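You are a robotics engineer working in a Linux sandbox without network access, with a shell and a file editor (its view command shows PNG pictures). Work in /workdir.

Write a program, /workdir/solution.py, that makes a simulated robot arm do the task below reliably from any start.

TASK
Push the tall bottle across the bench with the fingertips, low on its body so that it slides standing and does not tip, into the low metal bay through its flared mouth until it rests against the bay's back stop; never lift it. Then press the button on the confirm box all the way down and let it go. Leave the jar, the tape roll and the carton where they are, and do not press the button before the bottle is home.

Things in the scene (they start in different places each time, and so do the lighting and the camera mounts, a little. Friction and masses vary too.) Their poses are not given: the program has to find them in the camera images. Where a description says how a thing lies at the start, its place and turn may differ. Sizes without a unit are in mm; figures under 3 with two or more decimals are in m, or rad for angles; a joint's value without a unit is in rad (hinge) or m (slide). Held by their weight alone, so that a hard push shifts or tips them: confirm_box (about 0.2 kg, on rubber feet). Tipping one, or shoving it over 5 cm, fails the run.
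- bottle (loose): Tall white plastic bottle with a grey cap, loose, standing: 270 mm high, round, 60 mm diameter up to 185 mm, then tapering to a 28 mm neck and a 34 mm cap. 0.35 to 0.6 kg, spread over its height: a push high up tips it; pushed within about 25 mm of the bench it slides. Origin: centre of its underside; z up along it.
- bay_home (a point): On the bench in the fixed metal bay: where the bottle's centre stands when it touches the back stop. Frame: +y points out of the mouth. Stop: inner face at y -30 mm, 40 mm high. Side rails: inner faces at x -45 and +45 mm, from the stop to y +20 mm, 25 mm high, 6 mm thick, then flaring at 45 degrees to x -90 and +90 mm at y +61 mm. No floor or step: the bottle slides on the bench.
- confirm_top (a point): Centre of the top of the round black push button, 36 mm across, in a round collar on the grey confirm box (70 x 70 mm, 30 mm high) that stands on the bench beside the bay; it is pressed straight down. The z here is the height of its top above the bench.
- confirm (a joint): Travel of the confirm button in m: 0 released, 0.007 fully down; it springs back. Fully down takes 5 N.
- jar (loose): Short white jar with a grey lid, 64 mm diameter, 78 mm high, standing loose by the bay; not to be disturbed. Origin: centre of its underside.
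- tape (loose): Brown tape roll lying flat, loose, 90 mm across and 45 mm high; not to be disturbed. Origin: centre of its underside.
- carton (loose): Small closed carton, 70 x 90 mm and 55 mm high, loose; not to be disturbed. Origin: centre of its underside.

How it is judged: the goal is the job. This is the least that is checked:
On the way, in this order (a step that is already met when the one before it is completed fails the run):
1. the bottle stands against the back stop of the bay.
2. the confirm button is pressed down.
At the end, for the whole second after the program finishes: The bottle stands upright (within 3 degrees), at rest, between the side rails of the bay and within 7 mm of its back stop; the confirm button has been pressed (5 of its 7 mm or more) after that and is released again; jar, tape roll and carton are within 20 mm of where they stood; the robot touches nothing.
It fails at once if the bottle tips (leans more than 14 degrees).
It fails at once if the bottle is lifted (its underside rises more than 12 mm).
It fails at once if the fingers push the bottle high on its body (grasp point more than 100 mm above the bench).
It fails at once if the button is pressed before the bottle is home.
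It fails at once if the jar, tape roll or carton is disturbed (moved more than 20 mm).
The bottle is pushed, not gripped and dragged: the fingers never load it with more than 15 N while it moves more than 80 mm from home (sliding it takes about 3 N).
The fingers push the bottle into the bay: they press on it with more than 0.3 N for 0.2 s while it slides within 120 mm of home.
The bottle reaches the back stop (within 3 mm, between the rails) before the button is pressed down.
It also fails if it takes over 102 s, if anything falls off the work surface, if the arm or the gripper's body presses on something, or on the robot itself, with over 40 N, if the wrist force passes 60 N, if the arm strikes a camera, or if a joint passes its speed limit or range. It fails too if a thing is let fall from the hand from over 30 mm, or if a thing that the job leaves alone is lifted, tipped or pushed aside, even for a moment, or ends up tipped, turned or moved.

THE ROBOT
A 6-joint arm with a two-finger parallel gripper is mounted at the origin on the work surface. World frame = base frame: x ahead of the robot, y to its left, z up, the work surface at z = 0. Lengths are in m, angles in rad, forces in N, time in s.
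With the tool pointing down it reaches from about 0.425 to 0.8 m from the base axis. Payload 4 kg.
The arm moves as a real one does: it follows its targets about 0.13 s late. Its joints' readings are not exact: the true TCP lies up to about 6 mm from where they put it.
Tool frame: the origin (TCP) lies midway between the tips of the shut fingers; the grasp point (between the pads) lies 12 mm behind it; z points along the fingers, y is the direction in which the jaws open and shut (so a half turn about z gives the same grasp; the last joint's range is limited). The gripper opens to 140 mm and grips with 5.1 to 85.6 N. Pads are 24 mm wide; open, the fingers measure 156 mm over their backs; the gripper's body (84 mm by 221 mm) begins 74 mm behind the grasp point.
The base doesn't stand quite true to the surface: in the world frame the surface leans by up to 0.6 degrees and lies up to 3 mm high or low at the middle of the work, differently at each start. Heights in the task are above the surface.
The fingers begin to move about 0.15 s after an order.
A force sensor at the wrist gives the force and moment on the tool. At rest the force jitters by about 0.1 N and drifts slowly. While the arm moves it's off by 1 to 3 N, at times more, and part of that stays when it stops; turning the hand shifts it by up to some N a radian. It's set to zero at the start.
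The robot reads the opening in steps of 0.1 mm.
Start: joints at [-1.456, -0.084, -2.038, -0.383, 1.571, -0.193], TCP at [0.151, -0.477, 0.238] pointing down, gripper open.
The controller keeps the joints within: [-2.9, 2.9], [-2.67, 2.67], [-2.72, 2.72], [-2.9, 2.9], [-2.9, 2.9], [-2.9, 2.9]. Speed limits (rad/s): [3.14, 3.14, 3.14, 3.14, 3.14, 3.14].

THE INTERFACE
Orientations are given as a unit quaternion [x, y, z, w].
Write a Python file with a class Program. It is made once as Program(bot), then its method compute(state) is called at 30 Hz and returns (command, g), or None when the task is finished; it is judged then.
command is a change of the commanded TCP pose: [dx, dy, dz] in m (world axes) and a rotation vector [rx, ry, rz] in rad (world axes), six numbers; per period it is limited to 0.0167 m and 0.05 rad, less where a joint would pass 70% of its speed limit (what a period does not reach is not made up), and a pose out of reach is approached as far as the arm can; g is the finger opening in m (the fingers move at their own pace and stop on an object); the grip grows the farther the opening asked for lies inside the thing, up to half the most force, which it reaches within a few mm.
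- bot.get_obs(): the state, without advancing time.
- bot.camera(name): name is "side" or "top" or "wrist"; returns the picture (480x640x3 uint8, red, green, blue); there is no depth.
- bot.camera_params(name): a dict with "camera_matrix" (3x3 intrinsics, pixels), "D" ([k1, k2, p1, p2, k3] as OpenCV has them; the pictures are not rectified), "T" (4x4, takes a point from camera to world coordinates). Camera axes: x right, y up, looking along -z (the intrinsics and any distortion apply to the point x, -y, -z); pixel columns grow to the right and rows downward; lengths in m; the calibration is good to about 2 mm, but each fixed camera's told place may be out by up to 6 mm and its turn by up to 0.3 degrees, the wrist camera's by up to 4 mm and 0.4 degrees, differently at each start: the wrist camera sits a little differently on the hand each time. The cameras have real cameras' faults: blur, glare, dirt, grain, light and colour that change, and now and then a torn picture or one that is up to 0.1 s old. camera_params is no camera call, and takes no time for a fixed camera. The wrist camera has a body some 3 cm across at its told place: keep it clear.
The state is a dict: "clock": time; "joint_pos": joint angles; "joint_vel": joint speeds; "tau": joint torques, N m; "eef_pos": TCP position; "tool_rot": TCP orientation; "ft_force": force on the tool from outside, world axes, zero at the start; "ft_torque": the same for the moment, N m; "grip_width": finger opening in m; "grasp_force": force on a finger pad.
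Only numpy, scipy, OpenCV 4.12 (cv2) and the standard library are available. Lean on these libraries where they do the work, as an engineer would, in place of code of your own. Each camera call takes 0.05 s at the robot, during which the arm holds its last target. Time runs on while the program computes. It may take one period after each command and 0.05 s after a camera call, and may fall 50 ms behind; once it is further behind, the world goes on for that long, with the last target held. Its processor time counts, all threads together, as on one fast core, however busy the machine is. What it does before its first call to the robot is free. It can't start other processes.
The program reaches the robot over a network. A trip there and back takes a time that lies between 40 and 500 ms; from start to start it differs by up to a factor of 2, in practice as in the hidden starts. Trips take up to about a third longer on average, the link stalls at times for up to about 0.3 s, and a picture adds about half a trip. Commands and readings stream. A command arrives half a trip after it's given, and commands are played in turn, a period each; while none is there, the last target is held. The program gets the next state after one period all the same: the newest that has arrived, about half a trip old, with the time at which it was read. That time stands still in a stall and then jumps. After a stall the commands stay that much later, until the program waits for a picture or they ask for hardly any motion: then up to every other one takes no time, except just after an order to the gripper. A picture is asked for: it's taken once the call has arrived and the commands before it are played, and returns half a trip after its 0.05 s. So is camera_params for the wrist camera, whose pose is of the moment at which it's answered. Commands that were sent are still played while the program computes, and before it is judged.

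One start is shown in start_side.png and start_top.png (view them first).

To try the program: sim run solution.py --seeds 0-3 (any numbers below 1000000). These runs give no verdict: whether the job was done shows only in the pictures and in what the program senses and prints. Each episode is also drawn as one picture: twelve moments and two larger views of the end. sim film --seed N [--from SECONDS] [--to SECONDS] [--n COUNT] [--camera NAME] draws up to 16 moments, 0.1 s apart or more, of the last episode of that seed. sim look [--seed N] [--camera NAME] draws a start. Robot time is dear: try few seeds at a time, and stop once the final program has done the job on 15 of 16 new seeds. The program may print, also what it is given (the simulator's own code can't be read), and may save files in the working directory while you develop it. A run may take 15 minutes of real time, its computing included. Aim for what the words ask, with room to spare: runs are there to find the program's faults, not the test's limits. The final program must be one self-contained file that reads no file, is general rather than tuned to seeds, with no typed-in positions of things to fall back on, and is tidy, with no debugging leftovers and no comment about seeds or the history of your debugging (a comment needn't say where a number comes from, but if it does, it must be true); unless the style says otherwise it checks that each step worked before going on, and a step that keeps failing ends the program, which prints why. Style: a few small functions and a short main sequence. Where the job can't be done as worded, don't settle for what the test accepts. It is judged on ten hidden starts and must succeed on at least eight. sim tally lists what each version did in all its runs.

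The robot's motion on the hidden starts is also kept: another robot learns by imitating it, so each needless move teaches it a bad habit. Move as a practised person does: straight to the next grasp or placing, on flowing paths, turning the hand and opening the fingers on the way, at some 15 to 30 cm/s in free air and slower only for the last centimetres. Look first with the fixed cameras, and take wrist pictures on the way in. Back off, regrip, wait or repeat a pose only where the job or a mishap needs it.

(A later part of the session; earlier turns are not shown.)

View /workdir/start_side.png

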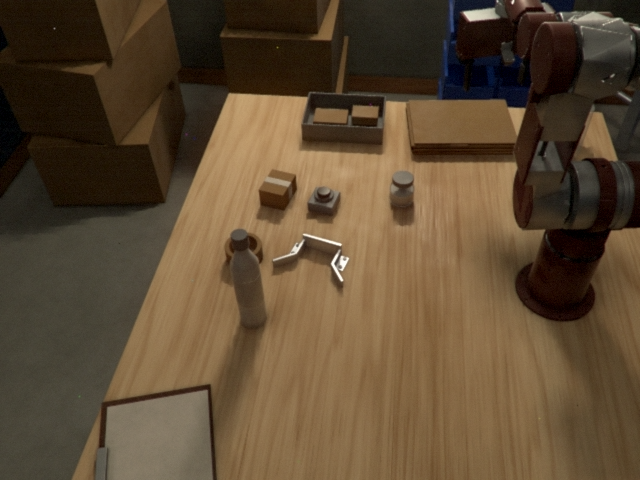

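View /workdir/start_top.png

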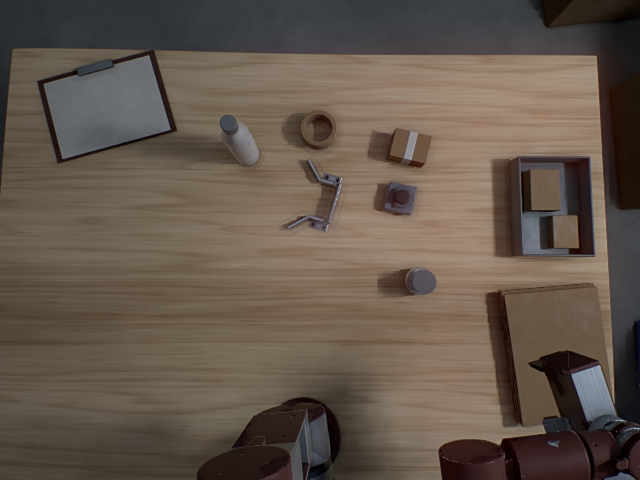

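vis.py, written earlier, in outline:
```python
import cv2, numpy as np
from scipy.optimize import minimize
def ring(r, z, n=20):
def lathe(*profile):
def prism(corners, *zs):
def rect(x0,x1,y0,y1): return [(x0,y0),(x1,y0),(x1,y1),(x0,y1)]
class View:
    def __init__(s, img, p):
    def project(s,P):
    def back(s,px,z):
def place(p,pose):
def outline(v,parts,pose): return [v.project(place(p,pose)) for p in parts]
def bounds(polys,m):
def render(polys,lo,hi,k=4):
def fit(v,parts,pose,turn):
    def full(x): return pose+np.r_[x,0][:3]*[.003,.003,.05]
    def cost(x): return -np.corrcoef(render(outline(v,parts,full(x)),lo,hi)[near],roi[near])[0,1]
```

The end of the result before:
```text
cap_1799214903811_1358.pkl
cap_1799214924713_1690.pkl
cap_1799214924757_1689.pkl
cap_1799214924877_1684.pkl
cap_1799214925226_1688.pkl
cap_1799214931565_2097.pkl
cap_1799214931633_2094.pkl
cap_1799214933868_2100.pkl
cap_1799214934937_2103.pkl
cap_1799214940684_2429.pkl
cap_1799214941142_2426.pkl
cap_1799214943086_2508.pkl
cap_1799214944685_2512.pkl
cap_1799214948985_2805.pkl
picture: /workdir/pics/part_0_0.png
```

```bash
cd /workdir; python3 - <<'E'
s=open('ex.py').read()
s=s[:s.index("    def touch")]+'''    def touch(s,tag,d,v,thr,n=400):
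        yield from s.wait(15); f=s.st['ft_force'].copy(); s.tag=tag; d=np.array(d,float)
        s.save()
        for i in range(n):
            if -(s.st['ft_force']-f)@d>thr: break
            yield s.step(s.p+d*v/30,s.r)
        yield from s.wait(15); s.save(); s.tag=''
    def save(s): pickle.dump((s.log,s.pics),open('data/ex1.pkl','wb'))
    def main(s):
        from vis import View,search,fit,BOTTLE,BAY,BOX
        yield from s.wait(10); s.snap('wrist','top','side')
        v=View(*s.pics[1][1:3])
        bot=fit(v,BOTTLE,np.array([.51,.17,0]),0)[1]; bay=fit(v,BAY,np.array([.53,-.16,-.31]),1)[1]; box=fit(v,BOX,np.array([.57,-.32,.13]),1)[1]
        print(bot,bay,box)
        d=np.r_[(bay-bot)[:2],0]; d/=np.linalg.norm(d); h=np.arctan2(d[1],d[0]); B=np.r_[bot[:2],0]; H=np.r_[bay[:2],0]; Z=np.array([0,0,1.])
        s.g=.03; t=np.radians(35)
        yield from s.move([.45,-.25,.34],ori(h,t/2),2)
        yield from s.move(B-.09*d+.34*Z,ori(h,t),2.5)
        yield from s.move(B-.07*d+.08*Z,ori(h,t),2); yield from s.wait(10); s.snap('wrist')
        yield from s.move(B-.06*d+.018*Z,ori(h,t),1); yield from s.wait(10); s.snap('wrist','top')
        yield from s.touch('t35',-Z,.003,2); z=s.p[2]+.008
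        yield from s.move(B-.06*d+z*Z,ori(h,t),.5)
        s.tag='push'
        yield from s.move(H-.15*d+z*Z,ori(h,t),3); yield from s.wait(10); s.snap('wrist','top')
        yield from s.move(H-.05*d+z*Z,ori(h,t),2); s.snap('wrist')
        yield from s.touch('stop',d,.004,8); s.snap('wrist','top','side')
        yield from s.move(H-.08*d+.05*Z,ori(h,t),1); s.g=0
        yield from s.move(H-.09*d+.34*Z,ori(h,t),2)
        C=np.r_[box[:2],0]
        yield from s.move(C+.34*Z,ori(h,0),2)
        yield from s.move(C+.10*Z,ori(h,0),2); yield from s.wait(10); s.snap('wrist','top','side')
        yield from s.move(C+.07*Z,ori(h,0),1)
        yield from s.touch('btn',-Z,.004,7)
        yield from s.move(C+.10*Z,ori(h,0),1)
'''
open('ex.py','w').write(s.replace("from vis import View,search,fit,BOTTLE,BAY,BOX","pass").replace("class Program",open('vis.py').read()+"\nclass Program"))
E
sim run ex.py --seeds 0
```

```text
seed 0: ran (58.76 s)
  peaks (forces smoothed over 0.04 s; joint_speed as a share of its limit): {'wrist_N': 27.71, 'joint_speed': 0.29}
  printed:
    [0.51277753 0.16480603 0.        ] [ 0.53404426 -0.15570088 -0.31059516] [ 0.56843079 -0.316174    0.13797035]
seed 0 drawn, picture: /workdir/pics/film_16_0.png
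1 run
```

```bash
cd /workdir; cat > pl.py <<'E'
import pickle,numpy as np,cv2
log,pics=pickle.load(open('data/ex1.pkl','rb'))
np.set_printoptions(precision=2,suppress=True,linewidth=200)
for tag,st_,last in (('t35',3,70),('push',6,400),('stop',3,110),('btn',3,140)):
    L=[l for l in log if l[3]==tag]; print(tag,len(L))
    for st,p,r,_ in L[-last::st_]: print(f"{st['clock']:.2f}",p*1000,(st['eef_pos']-p)*1000,st['ft_force'],st['ft_torque'],f"{st['grip_width']*1000:.1f} {st['grasp_force']:.1f}")
w=[p[1][...,::-1] for p in pics if p[0]=='wrist'][1:]; 
cv2.imwrite('m.png',np.vstack([np.hstack(w[:3]),np.hstack(w[3:6])]))
w=[p[1][...,::-1] for p in pics if p[0]!='wrist'][2:]; 
cv2.imwrite('m2.png',np.vstack([np.hstack(w[:3]),np.hstack(w[3:6])]))
from scipy.spatial.transform import Rotation as Rot
for c,im,p,st in pics:
    if c=='wrist':
        R=Rot.from_quat(st['tool_rot']).as_matrix(); print(R.T@(p['T'][:3,3]-st['eef_pos'])*1000,Rot.from_matrix(R.T@p['T'][:3,:3]).as_euler('xyz',degrees=True),st['joint_pos'])
E
python3 pl.py
```

View /workdir/m.png

View /workdir/m2.png

```text
t35 198
17.60 [508.81 224.67   5.1 ] [ 0.54 -4.77  7.48] [ 1.51 -2.08 -3.58] [0.8  0.06 0.01] 30.0 0.0
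17.69 [508.81 224.67   4.8 ] [ 0.52 -4.78  7.5 ] [ 1.43 -1.9  -3.45] [0.8  0.06 0.01] 30.0 0.0
17.80 [508.81 224.67   4.5 ] [ 0.53 -4.8   7.47] [ 1.56 -1.64 -3.11] [0.8  0.06 0.01] 30.0 0.0
17.89 [508.81 224.67   4.2 ] [ 0.54 -4.78  7.51] [ 1.48 -1.47 -3.16] [0.8  0.06 0.01] 30.0 0.0
17.97 [508.81 224.67   3.9 ] [ 0.52 -4.81  7.55] [ 1.41 -1.84 -3.1 ] [0.8  0.05 0.02] 30.0 0.0
18.07 [508.81 224.67   3.6 ] [ 0.55 -4.78  7.57] [ 1.68 -1.71 -3.01] [0.79 0.06 0.02] 30.0 0.0
18.18 [508.81 224.67   3.3 ] [ 0.54 -4.77  7.53] [ 1.61 -2.11 -3.37] [0.81 0.05 0.01] 30.0 0.0
18.28 [508.81 224.67   3.  ] [ 0.55 -4.79  7.54] [ 1.86 -1.87 -3.34] [0.8  0.05 0.02] 30.0 0.0
18.40 [508.81 224.67   2.7 ] [ 0.53 -4.8   7.45] [ 1.78 -1.87 -3.18] [0.79 0.06 0.01] 30.0 0.0
18.50 [508.81 224.67   2.4 ] [ 0.55 -4.77  7.49] [ 1.47 -2.18 -3.11] [0.79 0.06 0.02] 30.0 0.0
18.59 [508.81 224.67   2.1 ] [ 0.53 -4.79  7.49] [ 1.39 -1.8  -2.81] [0.8  0.06 0.01] 30.0 0.0
18.69 [508.81 224.67   1.8 ] [ 0.55 -4.79  7.51] [ 1.45 -1.89 -3.24] [0.79 0.06 0.02] 30.0 0.0
18.78 [508.81 224.67   1.5 ] [ 0.56 -4.79  7.54] [ 1.54 -1.68 -2.98] [0.8  0.05 0.01] 30.0 0.0
18.87 [508.81 224.67   1.2 ] [ 0.54 -4.78  7.58] [ 1.61 -1.69 -3.2 ] [0.8  0.06 0.02] 30.0 0.0
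18.97 [508.81 224.67   0.9 ] [ 0.55 -4.76  7.59] [ 1.37 -1.67 -3.27] [0.8  0.05 0.01] 30.0 0.0
19.06 [508.81 224.67   0.6 ] [ 0.54 -4.79  7.6 ] [ 1.43 -2.06 -2.94] [0.8  0.05 0.02] 30.0 0.0
19.20 [508.81 224.67   0.3 ] [ 0.52 -4.79  7.46] [ 1.63 -2.06 -3.02] [0.8  0.05 0.02] 30.0 0.0
19.28 [508.81 224.67   0.  ] [ 0.52 -4.77  7.51] [ 1.24 -1.83 -3.09] [0.78 0.06 0.02] 30.0 0.1
19.39 [508.81 224.67  -0.3 ] [ 0.67 -4.75  7.68] [ 0.77 -1.81 -1.69] [ 0.59  0.22 -0.09] 30.0 0.7
19.48 [508.81 224.67  -0.3 ] [ 0.72 -4.74  7.56] [-0.52 -2.19 -0.21] [ 0.29  0.45 -0.23] 30.0 1.7
19.60 [508.81 224.67  -0.3 ] [ 0.78 -4.73  7.39] [-2.2  -2.58  3.32] [-0.19  0.83 -0.5 ] 30.0 3.3
19.69 [508.81 224.67  -0.3 ] [ 0.85 -4.7   7.33] [-3.98 -3.14  5.77] [-0.58  1.16 -0.73] 30.0 4.5
19.79 [508.81 224.67  -0.3 ] [ 0.87 -4.7   7.22] [-6.09 -3.22  8.33] [-0.95  1.51 -0.96] 30.0 5.7
19.90 [508.81 224.67  -0.3 ] [ 0.93 -4.68  7.17] [-8.17 -3.68 10.79] [-1.34  1.85 -1.21] 30.0 7.0
push 175
20.43 [508.81 224.6    7.7 ] [ 0.92 -4.58 -0.87] [-8.12 -4.02 11.38] [-1.45  1.94 -1.28] 30.0 7.2
20.62 [509.03 221.25   7.7 ] [ 0.21 -1.23 -0.06] [ 2.09 -1.93 -3.72] [0.81 0.05 0.02] 30.0 0.0
20.82 [509.58 213.     7.7 ] [0.2  7.5  5.04] [ 1.48 -2.04 -3.21] [0.78 0.06 0.02] 30.0 0.0
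21.01 [510.43 200.22   7.7 ] [-1.5  18.98  5.51] [ 0.97 -1.49 -3.48] [0.82 0.07 0.01] 30.0 0.0
21.23 [511.54 183.47   7.7 ] [-1.78 28.72  5.79] [ 2.63 -1.76 -3.22] [0.81 0.04 0.02] 30.0 0.0
21.42 [512.87 163.48   7.7 ] [-2.38 38.97  5.86] [ 1.58 -0.92 -2.83] [0.82 0.06 0.02] 30.0 0.0
21.63 [514.35 141.12   7.7 ] [-2.91 45.87  5.82] [ 1.25  0.09 -3.39] [ 1.09  0.17 -0.08] 30.0 0.8
21.82 [515.93 117.37   7.7 ] [-3.13 51.61  5.88] [ 2.88 -0.28 -4.33] [1.19 0.08 0.01] 30.0 0.7
21.97 [517.52  93.27   7.7 ] [-3.92 63.    5.87] [ 0.95  0.68 -3.73] [1.27 0.09 0.02] 30.0 0.7
22.15 [519.08  69.87   7.7 ] [-4.13 66.42  5.85] [ 1.41 -0.25 -5.31] [1.21 0.08 0.02] 30.0 0.6
22.43 [520.52  48.19   7.7 ] [-2.92 55.54  6.72] [ 1.57 -0.4  -4.11] [1.19 0.08 0.03] 30.0 0.7
22.57 [521.78  29.19   7.7 ] [-3.64 67.26  6.8 ] [ 1.58 -0.96 -3.78] [1.08 0.06 0.02] 30.0 0.4
22.82 [522.8   13.69   7.7 ] [-3.23 61.58  6.56] [ 2.16  1.02 -3.42] [1.11 0.08 0.01] 30.0 1.0
23.02 [523.56   2.37   7.7 ] [-2.49 50.22  6.47] [ 0.24  0.94 -3.11] [1.12 0.08 0.01] 30.0 0.9
23.23 [524.    -4.28   7.7 ] [-1.61 34.94  6.34] [ 1.1   0.29 -2.94] [1.11 0.07 0.02] 30.0 0.9
23.43 [524.11  -6.03   7.7 ] [-0.75 19.88  6.17] [ 1.52  0.26 -1.92] [1.06 0.07 0.01] 30.0 1.0
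23.62 [524.11  -6.03   7.7 ] [-0.08  7.55  6.04] [ 2.23  0.24 -2.23] [1.04 0.07 0.02] 30.0 1.0
25.40 [524.15  -6.64   7.7 ] [ 0.54 -4.15  5.94] [ 1.83  0.35 -2.  ] [1.02 0.   0.07] 30.0 1.1
25.63 [524.47 -11.47   7.7 ] [0.21 0.64 5.93] [ 1.8   0.45 -1.88] [ 1.04 -0.01  0.08] 30.0 1.1
25.83 [525.08 -20.64   7.7 ] [-0.42  9.84  5.91] [ 1.96  0.46 -1.81] [ 1.04 -0.01  0.07] 30.0 1.2
26.02 [525.92 -33.27   7.7 ] [-1.16 20.73  5.9 ] [ 1.19  0.63 -1.44] [1.02 0.06 0.01] 30.0 1.2
26.23 [526.91 -48.12   7.7 ] [-1.71 28.77  5.84] [ 1.    0.59 -1.64] [1.04 0.07 0.02] 30.0 1.2
26.43 [527.94 -63.72   7.7 ] [-2.07 33.7   5.79] [ 1.86  0.06 -2.34] [1.05 0.06 0.01] 30.0 1.1
26.57 [528.93 -78.57   7.7 ] [-2.48 39.09  5.77] [ 1.77 -0.19 -2.64] [1.07 0.06 0.02] 30.0 1.1
26.82 [529.76 -91.2    7.7 ] [-2.09 32.24  5.7 ] [ 0.06 -0.31 -3.4 ] [1.12 0.07 0.02] 30.0 1.0
26.92 [ 530.37 -100.37    7.7 ] [-2.25 34.28  5.69] [ 1.51  0.61 -3.58] [1.12 0.06 0.02] 30.0 0.9
27.23 [ 530.69 -105.2     7.7 ] [-1.42 16.46  5.55] [ 1.78 -1.23 -3.87] [1.   0.04 0.04] 30.0 0.8
28.74 [ 530.73 -105.81    7.7 ] [ 0.56 -4.71  5.91] [ 0.96 -0.64 -4.58] [ 1.23  0.14 -0.05] 30.0 0.7
28.93 [ 530.73 -105.81    7.7 ] [ 0.54 -4.71  5.9 ] [ 1.16 -0.61 -4.54] [ 1.24  0.14 -0.04] 30.0 0.8
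29.13 [ 530.73 -105.81    7.7 ] [ 0.55 -4.78  5.91] [ 1.07 -0.73 -4.61] [ 1.24  0.12 -0.02] 30.0 0.7
stop 142
30.15 [ 531.03 -110.2     7.7 ] [ 0.4  -2.33  5.92] [ 1.23 -0.73 -4.37] [1.22 0.08 0.02] 30.0 0.7
30.32 [ 531.05 -110.6     7.7 ] [ 0.43 -2.61  5.93] [ 1.45 -0.58 -4.68] [1.21 0.08 0.02] 30.0 0.7
30.42 [ 531.08 -111.      7.7 ] [ 0.4  -2.58  5.9 ] [ 1.83 -0.57 -4.62] [1.21 0.08 0.03] 30.0 0.7
30.53 [ 531.1 -111.4    7.7] [ 0.37 -2.49  5.9 ] [ 1.71 -0.6  -4.22] [1.21 0.07 0.02] 30.0 0.7
30.60 [ 531.13 -111.8     7.7 ] [ 0.36 -2.12  5.89] [ 1.62 -0.63 -4.23] [1.22 0.09 0.01] 30.0 0.7
30.70 [ 531.16 -112.2     7.7 ] [ 0.36 -2.06  5.9 ] [ 1.39 -0.33 -4.51] [1.22 0.07 0.02] 30.0 0.7
30.82 [ 531.18 -112.6     7.7 ] [ 0.36 -2.12  5.87] [ 1.47 -0.64 -4.38] [1.23 0.08 0.02] 30.0 0.7
30.92 [ 531.21 -112.99    7.7 ] [ 0.34 -2.14  5.86] [ 1.6  -0.63 -4.43] [1.21 0.07 0.02] 30.0 0.7
31.03 [ 531.24 -113.39    7.7 ] [ 0.38 -2.18  5.91] [ 1.27 -0.59 -4.51] [1.22 0.07 0.02] 30.0 0.7
31.12 [ 531.26 -113.79    7.7 ] [ 0.35 -2.19  5.89] [ 1.47 -0.64 -4.31] [1.21 0.08 0.02] 30.0 0.7
31.24 [ 531.29 -114.19    7.7 ] [ 0.32 -2.24  5.85] [ 1.72 -0.25 -4.64] [1.23 0.09 0.02] 30.0 0.7
31.34 [ 531.32 -114.59    7.7 ] [ 0.35 -2.23  5.87] [ 1.36 -0.56 -4.3 ] [1.22 0.07 0.01] 30.0 0.7
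31.39 [ 531.34 -114.99    7.7 ] [ 0.35 -2.03  5.89] [ 1.32 -0.52 -4.38] [1.22 0.08 0.02] 30.0 0.7
31.50 [ 531.37 -115.39    7.7 ] [ 0.34 -2.07  5.88] [ 1.49 -0.33 -4.41] [1.22 0.08 0.01] 30.0 0.7
31.58 [ 531.4  -115.79    7.7 ] [ 0.33 -2.    5.88] [ 1.37 -0.46 -4.62] [1.23 0.08 0.02] 30.0 0.7
31.73 [ 531.42 -116.19    7.7 ] [ 0.32 -2.17  5.85] [ 1.41 -0.51 -4.53] [1.22 0.08 0.02] 30.0 0.7
31.82 [ 531.45 -116.59    7.7 ] [ 0.33 -2.12  5.85] [ 1.86 -0.43 -4.31] [1.22 0.09 0.02] 30.0 0.7
31.82 [ 531.48 -116.99    7.7 ] [ 0.3  -1.73  5.85] [ 1.86 -0.43 -4.31] [1.22 0.09 0.02] 30.0 0.7
32.04 [ 531.5  -117.39    7.7 ] [ 0.35 -2.21  5.85] [ 1.77 -0.23 -4.73] [1.22 0.08 0.02] 30.0 0.7
32.13 [ 531.53 -117.78    7.7 ] [ 0.36 -2.2   5.88] [ 1.44 -0.41 -4.45] [1.23 0.08 0.02] 30.0 0.7
32.23 [ 531.55 -118.18    7.7 ] [ 0.33 -2.18  5.86] [ 1.4  -0.46 -4.55] [1.22 0.08 0.02] 30.0 0.7
32.32 [ 531.58 -118.58    7.7 ] [ 0.34 -2.1   5.87] [ 1.72 -0.69 -4.79] [1.23 0.08 0.02] 30.0 0.7
32.42 [ 531.61 -118.98    7.7 ] [ 0.33 -2.09  5.86] [ 1.34 -0.49 -4.48] [1.23 0.07 0.01] 30.0 0.7
32.54 [ 531.63 -119.38    7.7 ] [ 0.36 -2.18  5.89] [ 1.4  -0.38 -4.4 ] [1.23 0.09 0.01] 30.0 0.7
32.64 [ 531.66 -119.78    7.7 ] [ 0.36 -2.2   5.88] [ 1.5  -0.82 -4.23] [1.22 0.08 0.02] 30.0 0.7
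32.74 [ 531.69 -120.18    7.7 ] [ 0.34 -2.19  5.87] [ 1.66 -0.24 -4.46] [1.23 0.08 0.02] 30.0 0.7
32.77 [ 531.71 -120.58    7.7 ] [ 0.32 -1.93  5.86] [ 1.63 -0.51 -4.09] [1.23 0.08 0.01] 30.0 0.7
32.92 [ 531.74 -120.98    7.7 ] [ 0.4  -1.77  5.8 ] [ 1.2   0.57 -4.13] [ 1.38  0.13 -0.02] 30.0 1.2
33.03 [ 531.77 -121.38    7.7 ] [ 0.51 -1.51  5.76] [ 0.79  2.01 -3.44] [ 1.56  0.18 -0.07] 30.0 1.9
33.13 [ 531.79 -121.78    7.7 ] [ 0.61 -1.18  5.73] [ 0.91  3.85 -3.05] [ 1.77  0.23 -0.11] 30.0 2.5
33.22 [ 531.82 -122.17    7.7 ] [ 0.68 -0.87  5.68] [ 0.57  5.13 -1.98] [ 1.89  0.29 -0.16] 30.0 3.1
33.30 [ 531.85 -122.57    7.7 ] [ 0.76 -0.52  5.67] [ 0.03  5.95 -1.82] [ 1.98  0.36 -0.21] 30.0 3.5
33.42 [ 531.85 -122.71    7.7 ] [ 0.9  -0.46  5.66] [-0.43  7.03 -1.02] [ 2.11  0.45 -0.28] 30.0 4.2
33.54 [ 531.85 -122.71    7.7 ] [ 1.05 -0.53  5.63] [-1.01  8.49 -0.26] [ 2.25  0.52 -0.36] 30.0 4.8
33.64 [ 531.85 -122.71    7.7 ] [ 1.23 -0.6   5.62] [-0.61  9.44  0.05] [ 2.35  0.53 -0.37] 30.0 5.2
33.72 [ 531.85 -122.71    7.7 ] [ 1.33 -0.65  5.61] [-0.72 10.18  0.46] [ 2.42  0.55 -0.38] 30.0 5.5
33.83 [ 531.85 -122.71    7.7 ] [ 1.53 -0.74  5.64] [-0.75 11.01  1.15] [ 2.55  0.58 -0.39] 30.0 6.0
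btn 278
51.42 [ 568.43 -316.17   51.47] [ 0.52 -4.72  8.22] [ 1.39 -0.21 -0.06] [ 0.02 -0.04  0.  ] 0.5 0.0
51.52 [ 568.43 -316.17   51.07] [ 0.53 -4.74  8.24] [ 1.5 -0.3  0.2] [ 0.03 -0.04 -0.  ] 0.5 0.0
51.62 [ 568.43 -316.17   50.67] [ 0.53 -4.73  8.25] [ 1.62 -0.42  0.19] [ 0.02 -0.04 -0.  ] 0.5 0.0
51.71 [ 568.43 -316.17   50.27] [ 0.54 -4.73  8.32] [ 1.56 -0.26 -0.03] [ 0.02 -0.03 -0.  ] 0.5 0.0
51.78 [ 568.43 -316.17   49.87] [ 0.53 -4.75  8.43] [ 1.52 -0.14 -0.04] [ 0.02 -0.03 -0.  ] 0.5 0.0
51.92 [ 568.43 -316.17   49.47] [ 0.52 -4.75  8.24] [ 1.17 -0.21 -0.34] [ 0.03 -0.03  0.  ] 0.5 0.0
51.96 [ 568.43 -316.17   49.07] [ 0.53 -4.74  8.5 ] [ 1.25 -0.67 -0.51] [ 0.02 -0.04 -0.  ] 0.5 0.0
52.09 [ 568.43 -316.17   48.67] [ 0.54 -4.73  8.39] [ 1.17 -0.24 -0.21] [ 0.02 -0.03  0.  ] 0.5 0.0
52.18 [ 568.43 -316.17   48.27] [ 0.5  -4.73  8.39] [ 1.51 -0.23 -0.09] [ 0.02 -0.03 -0.  ] 0.5 0.0
52.32 [ 568.43 -316.17   47.87] [ 0.54 -4.74  8.29] [ 1.28 -0.64 -0.21] [ 0.02 -0.03  0.  ] 0.5 0.0
52.41 [ 568.43 -316.17   47.47] [ 0.54 -4.73  8.31] [ 1.47 -0.5   0.23] [ 0.02 -0.03 -0.01] 0.5 0.0
52.52 [ 568.43 -316.17   47.07] [ 0.55 -4.72  8.29] [ 1.57 -0.43 -0.08] [ 0.03 -0.04  0.  ] 0.5 0.0
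52.60 [ 568.43 -316.17   46.67] [ 0.51 -4.72  8.32] [ 1.49 -0.47 -0.1 ] [ 0.02 -0.03  0.  ] 0.5 0.0
52.73 [ 568.43 -316.17   46.27] [ 0.55 -4.7   8.25] [ 1.49 -0.22 -0.28] [ 0.02 -0.04  0.  ] 0.5 0.0
52.81 [ 568.43 -316.17   45.87] [ 0.52 -4.71  8.29] [ 1.51 -0.38 -0.04] [ 0.02 -0.04  0.  ] 0.5 0.0
52.92 [ 568.43 -316.17   45.47] [ 0.55 -4.73  8.3 ] [ 1.47 -0.6   0.06] [ 0.03 -0.05 -0.  ] 0.5 0.0
53.02 [ 568.43 -316.17   45.07] [ 0.54 -4.75  8.28] [ 1.42 -0.32  0.02] [ 0.03 -0.04  0.01] 0.5 0.0
53.12 [ 568.43 -316.17   44.67] [ 0.54 -4.72  8.28] [ 1.42 -0.24  0.22] [ 0.03 -0.04 -0.  ] 0.5 0.0
53.21 [ 568.43 -316.17   44.27] [ 0.54 -4.73  8.31] [ 1.9  -0.52  0.34] [ 0.02 -0.04  0.  ] 0.5 0.0
53.33 [ 568.43 -316.17   43.87] [ 0.53 -4.72  8.24] [ 1.4  -0.32  0.24] [ 0.02 -0.04  0.01] 0.5 0.0
53.41 [ 568.43 -316.17   43.47] [ 0.49 -4.78  8.31] [ 1.44 -0.13  0.26] [ 0.02 -0.04 -0.  ] 0.5 0.0
53.52 [ 568.43 -316.17   43.07] [ 0.49 -4.79  8.25] [ 1.48 -0.55  0.09] [ 0.02 -0.04 -0.  ] 0.5 0.0
53.62 [ 568.43 -316.17   42.67] [ 0.51 -4.79  8.31] [ 1.69 -0.4  -0.  ] [ 0.02 -0.04  0.01] 0.5 0.0
53.67 [ 568.43 -316.17   42.27] [ 0.5  -4.78  8.44] [ 1.63 -0.21  0.21] [ 0.03 -0.04  0.  ] 0.5 0.0
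53.82 [ 568.43 -316.17   41.87] [ 0.55 -4.85  8.44] [0.37 0.13 1.49] [0.17 0.19 0.  ] 0.5 0.7
53.92 [ 568.43 -316.17   41.47] [ 0.56 -4.81  8.39] [0.55 0.3  1.9 ] [0.19 0.25 0.  ] 0.5 0.8
53.99 [ 568.43 -316.17   41.07] [ 0.54 -4.83  8.5 ] [0.25 0.41 1.69] [ 0.22  0.23 -0.  ] 0.5 0.9
54.11 [ 568.43 -316.17   40.67] [ 0.57 -4.83  8.45] [0.37 0.32 2.09] [ 0.24  0.27 -0.  ] 0.5 1.0
54.22 [ 568.43 -316.17   40.27] [ 0.56 -4.8   8.4 ] [0.22 0.69 2.28] [0.26 0.29 0.01] 0.5 1.1
54.30 [ 568.43 -316.17   39.87] [ 0.57 -4.83  8.48] [0.32 0.61 2.57] [0.27 0.32 0.01] 0.5 1.2
54.42 [ 568.43 -316.17   39.47] [ 0.57 -4.81  8.39] [-0.02  0.85  2.99] [0.29 0.33 0.01] 0.5 1.3
54.49 [ 568.43 -316.17   39.07] [ 0.58 -4.82  8.52] [-0.28  0.7   2.87] [0.31 0.36 0.  ] 0.5 1.4
54.61 [ 568.43 -316.17   38.67] [ 0.59 -4.81  8.45] [-0.18  0.91  3.22] [0.33 0.39 0.  ] 0.5 1.5
54.68 [ 568.43 -316.17   38.27] [ 0.55 -4.82  8.51] [-0.23  0.96  3.27] [0.33 0.39 0.01] 0.5 1.6
54.80 [ 568.43 -316.17   37.87] [ 0.59 -4.81  8.5 ] [-0.46  0.89  3.58] [ 0.35  0.42 -0.  ] 0.5 1.7
54.89 [ 568.43 -316.17   37.47] [ 0.57 -4.8   8.49] [-0.37  0.91  3.68] [0.37 0.43 0.01] 0.5 1.8
54.99 [ 568.43 -316.17   37.07] [ 0.59 -4.81  8.5 ] [-0.93  1.18  3.86] [0.39 0.46 0.01] 0.5 1.9
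55.08 [ 568.43 -316.17   36.67] [ 0.55 -4.82  8.51] [-0.97  1.24  4.04] [0.4  0.49 0.01] 0.5 2.0
55.21 [ 568.43 -316.17   36.27] [ 0.58 -4.79  8.42] [-0.57  1.24  4.11] [0.41 0.51 0.01] 0.5 2.1
55.32 [ 568.43 -316.17   35.87] [ 0.56 -4.82  8.37] [-0.9   1.24  4.52] [0.44 0.53 0.01] 0.5 2.2
55.41 [ 568.43 -316.17   35.47] [ 0.57 -4.8   8.43] [-0.98  1.34  4.89] [0.45 0.54 0.01] 0.5 2.3
55.51 [ 568.43 -316.17   35.07] [ 0.62 -4.81  8.49] [-1.69  1.78  6.31] [0.57 0.69 0.01] 0.5 3.2
55.62 [ 568.43 -316.17   34.93] [ 0.69 -4.9   8.52] [-4.12  3.62  9.26] [0.98 1.33 0.03] 0.5 4.5
55.73 [ 568.43 -316.17   34.93] [ 0.79 -4.96  8.43] [-6.58  5.   12.54] [1.37 1.91 0.02] 0.5 6.2
55.81 [ 568.43 -316.17   34.93] [ 0.88 -5.    8.38] [-8.74  6.57 14.94] [1.69 2.38 0.03] 0.5 7.5
55.89 [ 568.43 -316.17   34.93] [ 1.09 -5.17  8.41] [-7.15  5.87 14.35] [1.45 2.05 0.03] 0.5 7.0
56.02 [ 568.43 -316.17   34.93] [ 1.29 -5.26  8.31] [-10.05   7.14  18.3 ] [1.87 2.67 0.02] 0.5 9.1
[  69.78   16.91 -180.81] [166.33  -0.03  89.98] [-1.46 -0.08 -2.05 -0.38  1.57 -0.19]
[  69.76   16.9  -180.8 ] [166.33  -0.03  89.99] [ 0.5   0.56 -1.72 -0.42  1.01  2.09]
[  69.76   16.9  -180.82] [166.33  -0.03  89.98] [ 0.49  0.7  -1.77 -0.61  1.01  2.07]
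[  69.77   16.9  -180.81] [166.32  -0.03  89.99] [ 0.09  0.76 -2.12 -1.29  0.95  1.6 ]
[  69.75   16.9  -180.84] [166.33  -0.03  89.98] [-0.1   0.86 -2.12 -1.53  0.96  1.36]
[  69.77   16.91 -180.8 ] [166.33  -0.03  89.98] [-0.13  0.88 -2.11 -1.56  0.97  1.32]
[  69.77   16.91 -180.83] [166.32  -0.03  89.99] [-0.66  0.59 -1.67 -0.7   1.56  0.85]
```

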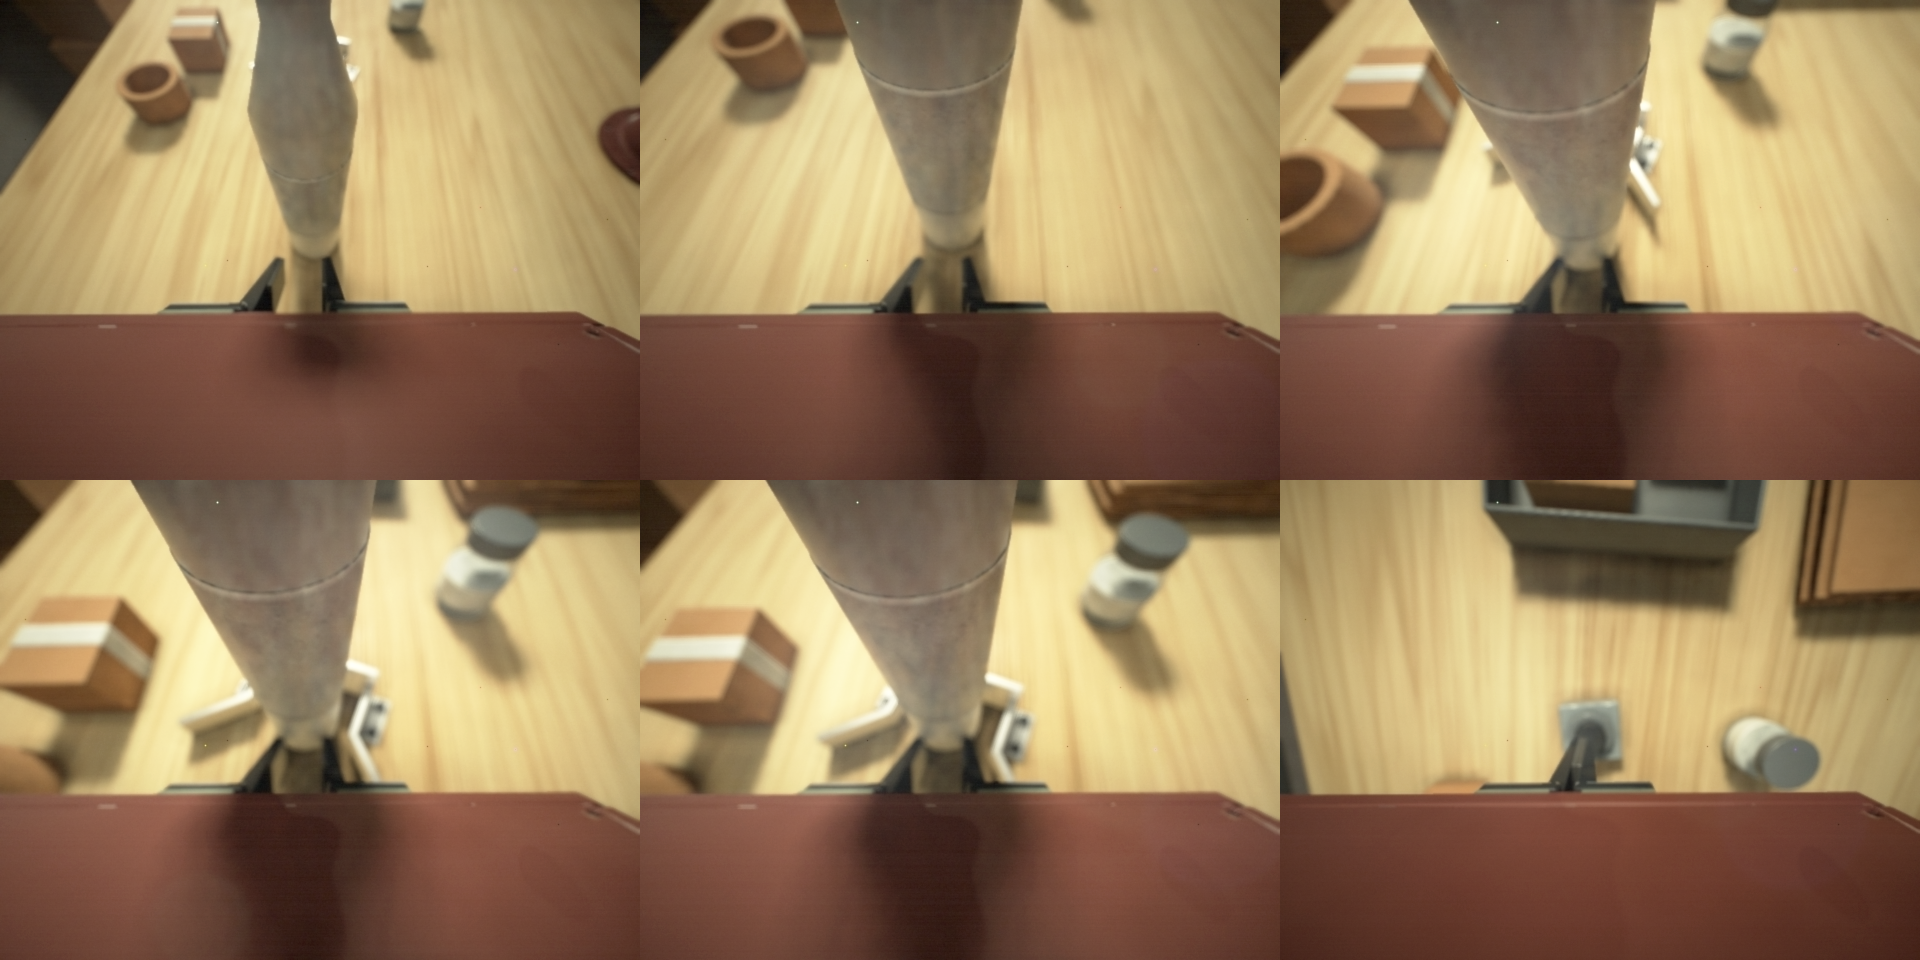

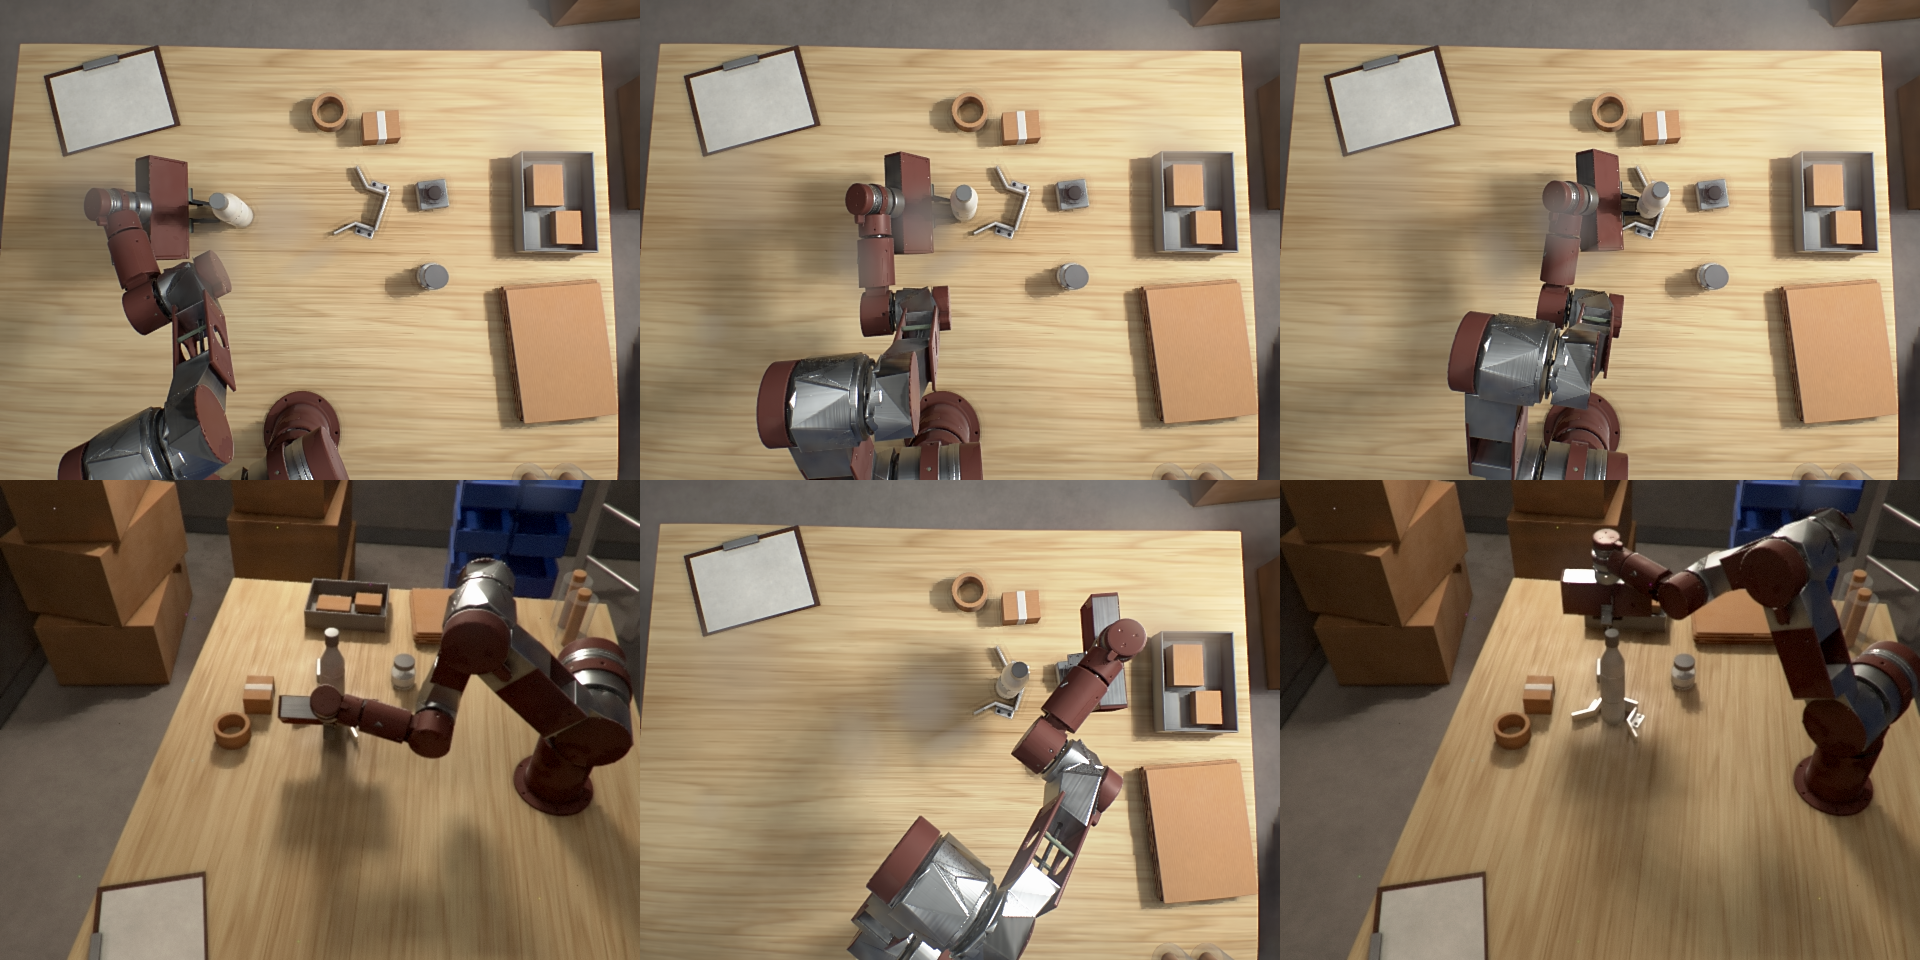

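```bash
cd /workdir; cat > kin.py <<'E'
import pickle,numpy as np
from scipy.spatial.transform import Rotation as Rot
from scipy.optimize import least_squares
log,pics=pickle.load(open('data/ex1.pkl','rb'))
L=log[::8]
Q=np.array([l[0]['joint_pos'] for l in L]);P=np.array([l[0]['eef_pos'] for l in L]);R=Rot.from_quat([l[0]['tool_rot'] for l in L])
import itertools
np.set_printoptions(precision=4,suppress=True)
print(Q.min(0),Q.max(0))
def rots(Q,s):
    e=lambda a,v:Rot.from_euler(a,v)
    R1=e('z',Q[:,0]);R2=R1*e('y',s[0]*Q[:,1]);R3=R2*e('y',s[1]*Q[:,2]);R4=R3*e('y',s[2]*Q[:,3]);R5=R4*e('z',s[3]*Q[:,4]);R6=R5*e('y',s[4]*Q[:,5])
    return R1,R2,R3,R4,R5,R6
res=[]
for s in itertools.product((1,-1),repeat=5):
    d=rots(Q,s)[-1].inv()*R; m=d.mean(); res.append(((d*m.inv()).magnitude().max(),s,m.as_matrix().round(2)))
res.sort(key=lambda r:r[0]); print(res[0],res[1][0]); s=res[0][1]
Rs=[r.as_matrix() for r in rots(Q,s)]
cols=[np.tile([0,0,1.],(len(Q),1)),Rs[0][:,:,0],Rs[0][:,:,1],Rs[1][:,:,0],Rs[1][:,:,2],Rs[2][:,:,0],Rs[2][:,:,2],Rs[3][:,:,0],Rs[3][:,:,2],Rs[4][:,:,0],Rs[4][:,:,1]]
A=np.stack([c.ravel() for c in cols],1); x=np.linalg.lstsq(A,P.ravel(),rcond=None)[0]; print(x,np.abs(A@x-P.ravel()).max())
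for l in log[:24:2]: print(l[0]['clock'],l[0]['eef_pos'])
E
python3 kin.py
```

```text
[-1.4555 -0.3157 -2.1841 -1.5639  0.9462 -0.1926] [ 0.5294  0.8805 -1.1443  0.4019  1.5708  2.123 ]
(np.float64(9.97657554103272e-16), (1, -1, 1, 1, -1), array([[-0., -1.,  0.],
       [ 0.,  0., -1.],
       [ 1., -0.,  0.]])) 0.5077011694788283
[ 0.3015  0.      0.0957  0.      0.3155 -0.      0.3128  0.      0.2271
 -0.     -0.2605] 1.4432899320127035e-15
0.0 [ 0.151  -0.4718  0.2326]
0.0 [ 0.151  -0.4718  0.2326]
0.0 [ 0.151  -0.4718  0.2326]
0.0167 [ 0.1509 -0.4717  0.2326]
0.1083 [ 0.151  -0.4717  0.2326]
0.1667 [ 0.1509 -0.4717  0.2326]
2.3417 [ 0.1509 -0.4717  0.2326]
2.4083 [ 0.151  -0.4717  0.2327]
2.4583 [ 0.151  -0.4717  0.2326]
2.5417 [ 0.151  -0.4717  0.2327]
2.575 [ 0.151  -0.4717  0.2326]
2.6333 [ 0.1509 -0.4718  0.2327]
```

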